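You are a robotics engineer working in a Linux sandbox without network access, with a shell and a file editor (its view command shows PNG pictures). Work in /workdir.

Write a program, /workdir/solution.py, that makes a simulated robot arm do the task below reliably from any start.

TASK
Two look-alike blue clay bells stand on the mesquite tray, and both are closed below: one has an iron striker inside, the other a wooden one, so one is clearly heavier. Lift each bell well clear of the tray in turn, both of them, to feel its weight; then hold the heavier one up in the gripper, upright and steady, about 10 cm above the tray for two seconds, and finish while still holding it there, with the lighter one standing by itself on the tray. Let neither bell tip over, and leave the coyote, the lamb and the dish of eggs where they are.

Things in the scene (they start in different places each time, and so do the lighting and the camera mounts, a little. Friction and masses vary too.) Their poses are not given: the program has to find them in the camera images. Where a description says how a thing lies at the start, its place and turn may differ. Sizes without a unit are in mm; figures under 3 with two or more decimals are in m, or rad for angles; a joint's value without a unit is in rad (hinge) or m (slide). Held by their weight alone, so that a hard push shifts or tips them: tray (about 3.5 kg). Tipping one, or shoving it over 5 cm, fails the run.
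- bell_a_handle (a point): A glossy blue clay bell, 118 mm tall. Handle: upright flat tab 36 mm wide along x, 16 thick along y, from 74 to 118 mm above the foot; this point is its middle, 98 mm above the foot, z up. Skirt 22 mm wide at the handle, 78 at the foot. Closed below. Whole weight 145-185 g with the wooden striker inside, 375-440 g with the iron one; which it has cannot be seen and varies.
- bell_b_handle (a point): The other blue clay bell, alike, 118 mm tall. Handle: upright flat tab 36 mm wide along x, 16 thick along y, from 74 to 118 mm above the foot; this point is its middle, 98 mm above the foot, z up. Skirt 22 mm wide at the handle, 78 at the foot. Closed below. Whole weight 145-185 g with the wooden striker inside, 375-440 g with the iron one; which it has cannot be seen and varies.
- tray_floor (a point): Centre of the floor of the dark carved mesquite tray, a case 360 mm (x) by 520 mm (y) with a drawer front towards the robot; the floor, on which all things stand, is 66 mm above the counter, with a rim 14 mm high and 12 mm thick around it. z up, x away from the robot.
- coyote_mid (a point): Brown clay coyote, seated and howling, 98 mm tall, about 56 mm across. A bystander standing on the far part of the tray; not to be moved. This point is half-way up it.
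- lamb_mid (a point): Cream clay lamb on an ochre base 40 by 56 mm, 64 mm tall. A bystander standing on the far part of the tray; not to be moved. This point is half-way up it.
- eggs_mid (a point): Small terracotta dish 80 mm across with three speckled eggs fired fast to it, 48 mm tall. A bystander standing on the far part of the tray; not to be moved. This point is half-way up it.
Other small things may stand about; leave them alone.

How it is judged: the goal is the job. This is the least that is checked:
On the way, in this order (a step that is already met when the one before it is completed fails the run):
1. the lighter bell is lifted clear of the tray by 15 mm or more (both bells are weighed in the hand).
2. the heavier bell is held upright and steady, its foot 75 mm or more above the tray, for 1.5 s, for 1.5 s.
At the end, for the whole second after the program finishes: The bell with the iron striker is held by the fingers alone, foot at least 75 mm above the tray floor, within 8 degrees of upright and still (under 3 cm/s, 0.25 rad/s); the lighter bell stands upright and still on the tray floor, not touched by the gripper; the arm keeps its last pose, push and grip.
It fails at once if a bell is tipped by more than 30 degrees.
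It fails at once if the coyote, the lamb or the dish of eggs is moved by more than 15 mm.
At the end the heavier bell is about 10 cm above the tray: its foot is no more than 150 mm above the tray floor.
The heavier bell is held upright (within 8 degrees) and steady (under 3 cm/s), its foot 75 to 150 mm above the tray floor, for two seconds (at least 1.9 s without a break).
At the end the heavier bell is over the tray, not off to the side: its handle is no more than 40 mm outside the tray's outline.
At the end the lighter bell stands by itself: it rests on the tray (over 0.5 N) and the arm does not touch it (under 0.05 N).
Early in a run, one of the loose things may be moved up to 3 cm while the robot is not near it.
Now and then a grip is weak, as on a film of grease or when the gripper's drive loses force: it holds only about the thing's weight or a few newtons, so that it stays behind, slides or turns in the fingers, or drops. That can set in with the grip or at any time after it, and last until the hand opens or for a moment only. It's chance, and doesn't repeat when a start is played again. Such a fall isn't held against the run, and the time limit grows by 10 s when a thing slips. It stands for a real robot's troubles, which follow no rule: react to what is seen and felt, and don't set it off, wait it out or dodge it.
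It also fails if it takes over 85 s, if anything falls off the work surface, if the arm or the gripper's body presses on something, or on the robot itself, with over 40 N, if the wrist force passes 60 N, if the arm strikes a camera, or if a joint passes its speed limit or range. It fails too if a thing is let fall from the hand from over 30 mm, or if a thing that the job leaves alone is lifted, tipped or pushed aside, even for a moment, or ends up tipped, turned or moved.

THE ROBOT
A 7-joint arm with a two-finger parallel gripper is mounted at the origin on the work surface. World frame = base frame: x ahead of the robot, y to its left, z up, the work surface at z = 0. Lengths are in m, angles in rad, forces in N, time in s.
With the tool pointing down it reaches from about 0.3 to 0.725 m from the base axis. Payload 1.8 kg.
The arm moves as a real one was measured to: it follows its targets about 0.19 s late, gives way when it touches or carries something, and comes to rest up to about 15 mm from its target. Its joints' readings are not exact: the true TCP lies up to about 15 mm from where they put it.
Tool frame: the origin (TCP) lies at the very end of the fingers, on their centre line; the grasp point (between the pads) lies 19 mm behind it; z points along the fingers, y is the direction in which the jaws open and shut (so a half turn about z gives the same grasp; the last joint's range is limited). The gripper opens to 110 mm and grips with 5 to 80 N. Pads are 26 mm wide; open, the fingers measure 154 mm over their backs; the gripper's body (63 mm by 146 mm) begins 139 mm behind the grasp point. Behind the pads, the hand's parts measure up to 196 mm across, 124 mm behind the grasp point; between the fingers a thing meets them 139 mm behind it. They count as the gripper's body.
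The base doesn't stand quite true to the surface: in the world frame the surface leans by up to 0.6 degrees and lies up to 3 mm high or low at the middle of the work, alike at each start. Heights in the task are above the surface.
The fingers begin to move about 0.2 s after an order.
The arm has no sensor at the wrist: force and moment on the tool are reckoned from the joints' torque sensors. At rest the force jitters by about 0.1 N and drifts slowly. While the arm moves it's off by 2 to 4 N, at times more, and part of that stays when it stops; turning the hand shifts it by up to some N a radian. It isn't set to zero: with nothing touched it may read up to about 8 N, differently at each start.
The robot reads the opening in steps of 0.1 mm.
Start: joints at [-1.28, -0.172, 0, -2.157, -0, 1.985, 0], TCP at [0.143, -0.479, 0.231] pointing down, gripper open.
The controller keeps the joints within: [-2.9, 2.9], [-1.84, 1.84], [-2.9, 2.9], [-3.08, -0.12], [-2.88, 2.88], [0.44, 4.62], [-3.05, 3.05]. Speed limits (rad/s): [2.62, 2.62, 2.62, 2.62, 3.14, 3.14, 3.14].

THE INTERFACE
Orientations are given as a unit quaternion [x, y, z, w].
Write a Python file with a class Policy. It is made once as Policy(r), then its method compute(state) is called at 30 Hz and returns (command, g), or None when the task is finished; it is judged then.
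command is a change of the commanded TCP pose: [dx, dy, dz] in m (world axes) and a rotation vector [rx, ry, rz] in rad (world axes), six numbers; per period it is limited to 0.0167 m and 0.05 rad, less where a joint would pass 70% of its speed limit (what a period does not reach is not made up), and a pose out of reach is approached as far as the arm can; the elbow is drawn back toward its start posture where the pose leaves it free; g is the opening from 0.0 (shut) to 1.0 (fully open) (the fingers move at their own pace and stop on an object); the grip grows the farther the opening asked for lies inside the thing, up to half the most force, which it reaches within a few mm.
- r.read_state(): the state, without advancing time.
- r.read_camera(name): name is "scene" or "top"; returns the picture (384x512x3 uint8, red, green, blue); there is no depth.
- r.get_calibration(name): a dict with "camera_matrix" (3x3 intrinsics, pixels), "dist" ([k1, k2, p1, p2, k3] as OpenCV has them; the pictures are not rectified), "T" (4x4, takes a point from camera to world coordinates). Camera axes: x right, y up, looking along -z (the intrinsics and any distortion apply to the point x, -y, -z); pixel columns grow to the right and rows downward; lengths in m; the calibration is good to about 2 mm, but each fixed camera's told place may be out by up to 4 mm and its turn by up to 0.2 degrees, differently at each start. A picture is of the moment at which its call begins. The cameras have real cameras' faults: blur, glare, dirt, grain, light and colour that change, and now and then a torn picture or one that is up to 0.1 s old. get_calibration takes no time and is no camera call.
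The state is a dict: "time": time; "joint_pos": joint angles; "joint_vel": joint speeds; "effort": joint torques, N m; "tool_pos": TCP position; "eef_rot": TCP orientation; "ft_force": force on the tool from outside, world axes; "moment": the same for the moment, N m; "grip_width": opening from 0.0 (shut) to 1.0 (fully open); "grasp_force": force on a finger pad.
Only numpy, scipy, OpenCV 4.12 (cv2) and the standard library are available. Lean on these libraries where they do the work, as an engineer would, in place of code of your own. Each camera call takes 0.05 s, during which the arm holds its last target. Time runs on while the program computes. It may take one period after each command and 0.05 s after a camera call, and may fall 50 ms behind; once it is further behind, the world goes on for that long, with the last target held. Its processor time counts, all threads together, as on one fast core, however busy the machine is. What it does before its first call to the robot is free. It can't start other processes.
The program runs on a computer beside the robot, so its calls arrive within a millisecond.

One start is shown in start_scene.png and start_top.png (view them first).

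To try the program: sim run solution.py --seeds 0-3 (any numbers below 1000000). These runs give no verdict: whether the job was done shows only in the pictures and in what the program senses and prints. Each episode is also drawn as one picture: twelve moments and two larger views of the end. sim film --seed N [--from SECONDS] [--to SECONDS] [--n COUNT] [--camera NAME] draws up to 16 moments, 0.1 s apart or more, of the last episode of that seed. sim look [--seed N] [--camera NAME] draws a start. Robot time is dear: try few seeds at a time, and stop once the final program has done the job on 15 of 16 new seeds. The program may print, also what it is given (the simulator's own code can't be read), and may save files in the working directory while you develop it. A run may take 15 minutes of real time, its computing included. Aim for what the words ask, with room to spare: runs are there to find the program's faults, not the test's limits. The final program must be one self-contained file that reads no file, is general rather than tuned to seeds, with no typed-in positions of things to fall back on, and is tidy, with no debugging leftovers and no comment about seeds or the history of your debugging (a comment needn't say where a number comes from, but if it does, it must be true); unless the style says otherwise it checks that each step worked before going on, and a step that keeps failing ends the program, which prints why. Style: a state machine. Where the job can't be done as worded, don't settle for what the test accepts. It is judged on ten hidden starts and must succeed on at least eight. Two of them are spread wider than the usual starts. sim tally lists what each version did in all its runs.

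View /workdir/start_scene.png

View /workdir/start_top.png

```bash
cd /workdir; ls -la; sim --help; python -V; nproc
```

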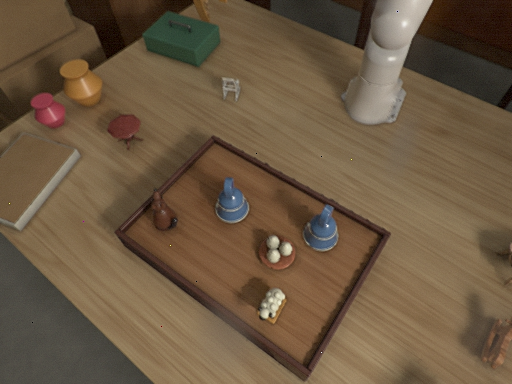

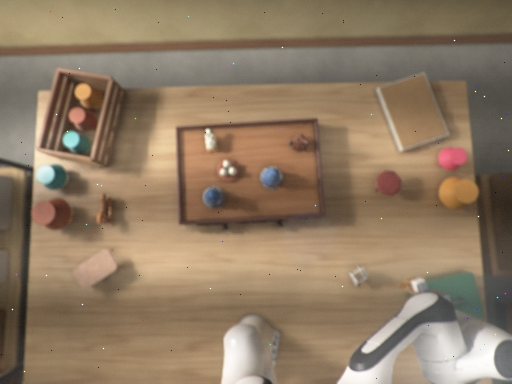

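```text
total 548
drwxr-xr-x  3 agent agent   4096 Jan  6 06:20 .
drwxr-xr-x 23 root  root    4096 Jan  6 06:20 ..
drwxr-xr-x  2 agent agent   4096 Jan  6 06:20 pics
-rw-r--r--  1 agent agent 303603 Jan  1  1970 start_scene.png
-rw-r--r--  1 agent agent 237626 Jan  1  1970 start_top.png
usage: sim [-h] {run,look,film,tally} ...

positional arguments:
  {run,look,film,tally}

options:
  -h, --help            show this help message and exit
Python 3.13.15
4
```

```bash
cd /workdir; sim run -h; sim look -h; sim film -h; sim tally -h; ls pics
cat > probe.py <<'E'
import numpy as np, cv2, pickle, time,os
class Policy:
    def __init__(s,r):
        s.r=r; s.n=0
    def compute(s,st):
        r=s.r
        d={'st':st}
        for c in('scene','top'):
            d[c]=[r.read_camera(c) for i in range(5)]
            d[c+'_cal']=r.get_calibration(c)
        os.makedirs('data',exist_ok=True)
        k=len(os.listdir('data'))
        pickle.dump(d,open('data/p%d_%d.pkl'%(k,os.getpid()),'wb'))
        print(st,d['scene_cal'],d['top_cal'],os.getcwd())
        return None
E
sim run probe.py --seeds 0-1
```

```text
usage: sim run [-h] [--seeds SEEDS] [--film] program

positional arguments:
  program

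options:
  -h, --help     show this help message and exit
  --seeds SEEDS
  --film
usage: sim look [-h] [--seed SEED] [--camera CAMERA]

options:
  -h, --help       show this help message and exit
  --seed SEED
  --camera CAMERA
usage: sim film [-h] [--seed SEED] [--from START] [--to STOP] [--n N]
                [--camera CAMERA]

options:
  -h, --help       show this help message and exit
  --seed SEED
  --from START
  --to STOP
  --n N
  --camera CAMERA
usage: sim tally [-h] [program]

positional arguments:
  program

options:
  -h, --help  show this help message and exit
seed 0: ran (1.8 s)
  peaks (forces smoothed over 0.04 s; joint_speed as a share of its limit): {'wrist_N': 0.07, 'joint_speed': 0.0}
  printed:
    {'time': 0.0, 'joint_pos': array([-1.28000375e+00, -1.72412712e-01,  1.74793135e-04, -2.15616053e+00,
           -8.54672396e-08,  1.98515417e+00,  7.05616213e-06]), 'joint_vel': array([-0.00126424, -0.00079224, -0.00107725,  0.00014057,  0.00087888,
            0.00186918,  0.00012778]), 'effort': array([ -1.43308208, -28.83815757,  -1.52183981,  27.3714156 ,
             0.37909623,   3.4305641 ,   0.0994001 ]), 'tool_pos': array([ 0.14354529, -0.47935176,  0.231753  ]), 'eef_rot': array([ 8.02143765e-01, -5.97130543e-01,  5.55071525e-04,  4.31940124e-04]), 'ft_force': array([ 2.24288433,  2.34743274, -3.80670349]), 'moment': array([ 0.38433767, -0.18458893,  0.11139421]), 'grasp_force': 0.0, 'grip_width': 1.0004524886877828} {'camera_matrix': array([[368.848     ,   0.        , 257.58      ],
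           [  0.        , 368.73066667, 191.24933333],
           [  0.        ,   0.        ,   1.        ]]), 'dist': array([ 7.630e-03, -4.988e-02, -9.000e-05, -4.700e-04,  3.309e-02]), 'T': array([[-0.64879064, -0.62442039,  0.43493664,  0.87833955],
           [ 0.76089117, -0.54038589,  0.35920429,  0.27910397],
           [ 0.01073914,  0.56398783,  0.82571327,  0.85031727],
           [ 0.        ,  0.        ,  0.        ,  1.        ]])} {'camera_matrix': array([[348.048,   0.   , 253.94 ],
           [  0.   , 347.568, 191.628],
           [  0.   ,   0.   ,   1.   ]]), 'dist': array([-0.05533,  0.06123, -0.00026,  0.00124, -0.02078]), 'T': array([[-5.90538002e-03,  9.94047886e-01, -1.08783850e-01,
             3.95025171e-01],
           [-9.99981741e-01, -5.73079360e-03,  1.91746228e-03,
            -4.09085785e-02],
           [ 1.28263154e-03,  1.08793187e-01,  9.94063578e-01,
             1.28695996e+00],
           [ 0.00000000e+00,  0.00000000e+00,  0.00000000e+00,
             1.00000000e+00]])} /workdir
seed 1: ran (1.8 s)
  peaks (forces smoothed over 0.04 s; joint_speed as a share of its limit): {'wrist_N': 0.07, 'joint_speed': 0.0}
  printed:
    {'time': 0.0, 'joint_pos': array([-1.27999926e+00, -1.72408599e-01,  1.68534875e-04, -2.15616500e+00,
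            1.18220493e-06,  1.98516604e+00, -1.81376931e-06]), 'joint_vel': array([-0.00107698, -0.00031665,  0.00136601,  0.00124843,  0.00103963,
            0.00089713,  0.00049467]), 'effort': array([  0.72833481, -27.77826992,   0.6687945 ,  24.83966101,
             0.88737712,   2.3332207 ,  -0.03127384]), 'tool_pos': array([ 0.14354546, -0.4793536 ,  0.23174988]), 'eef_rot': array([ 8.02145759e-01, -5.97127862e-01,  5.57056297e-04,  4.32029042e-04]), 'ft_force': array([-0.19286418, -3.63774703, -1.01937989]), 'moment': array([-0.01011914, -0.00301815, -0.01306779]), 'grasp_force': 0.0, 'grip_width': 1.0004524886877828} {'camera_matrix': array([[368.848     ,   0.        , 257.58      ],
           [  0.        , 368.73066667, 191.24933333],
           [  0.        ,   0.        ,   1.        ]]), 'dist': array([ 7.630e-03, -4.988e-02, -9.000e-05, -4.700e-04,  3.309e-02]), 'T': array([[-0.603888  , -0.65301616,  0.45704395,  0.88004106],
           [ 0.79701455, -0.50142792,  0.33665687,  0.25713791],
           [ 0.00933222,  0.56757372,  0.82326969,  0.81382762],
           [ 0.        ,  0.        ,  0.        ,  1.        ]])} {'camera_matrix': array([[348.048,   0.   , 253.94 ],
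           [  0.   , 347.568, 191.628],
           [  0.   ,   0.   ,   1.   ]]), 'dist': array([-0.05533,  0.06123, -0.00026,  0.00124, -0.02078]), 'T': array([[-2.01311396e-02,  9.92827377e-01, -1.17849635e-01,
             3.80133763e-01],
           [-9.99793756e-01, -2.03067020e-02, -2.89029282e-04,
            -3.11108482e-02],
           [-2.68009360e-03,  1.17819511e-01,  9.93031409e-01,
             1.30970891e+00],
           [ 0.00000000e+00,  0.00000000e+00,  0.00000000e+00,
             1.00000000e+00]])} /workdir
2 run
```

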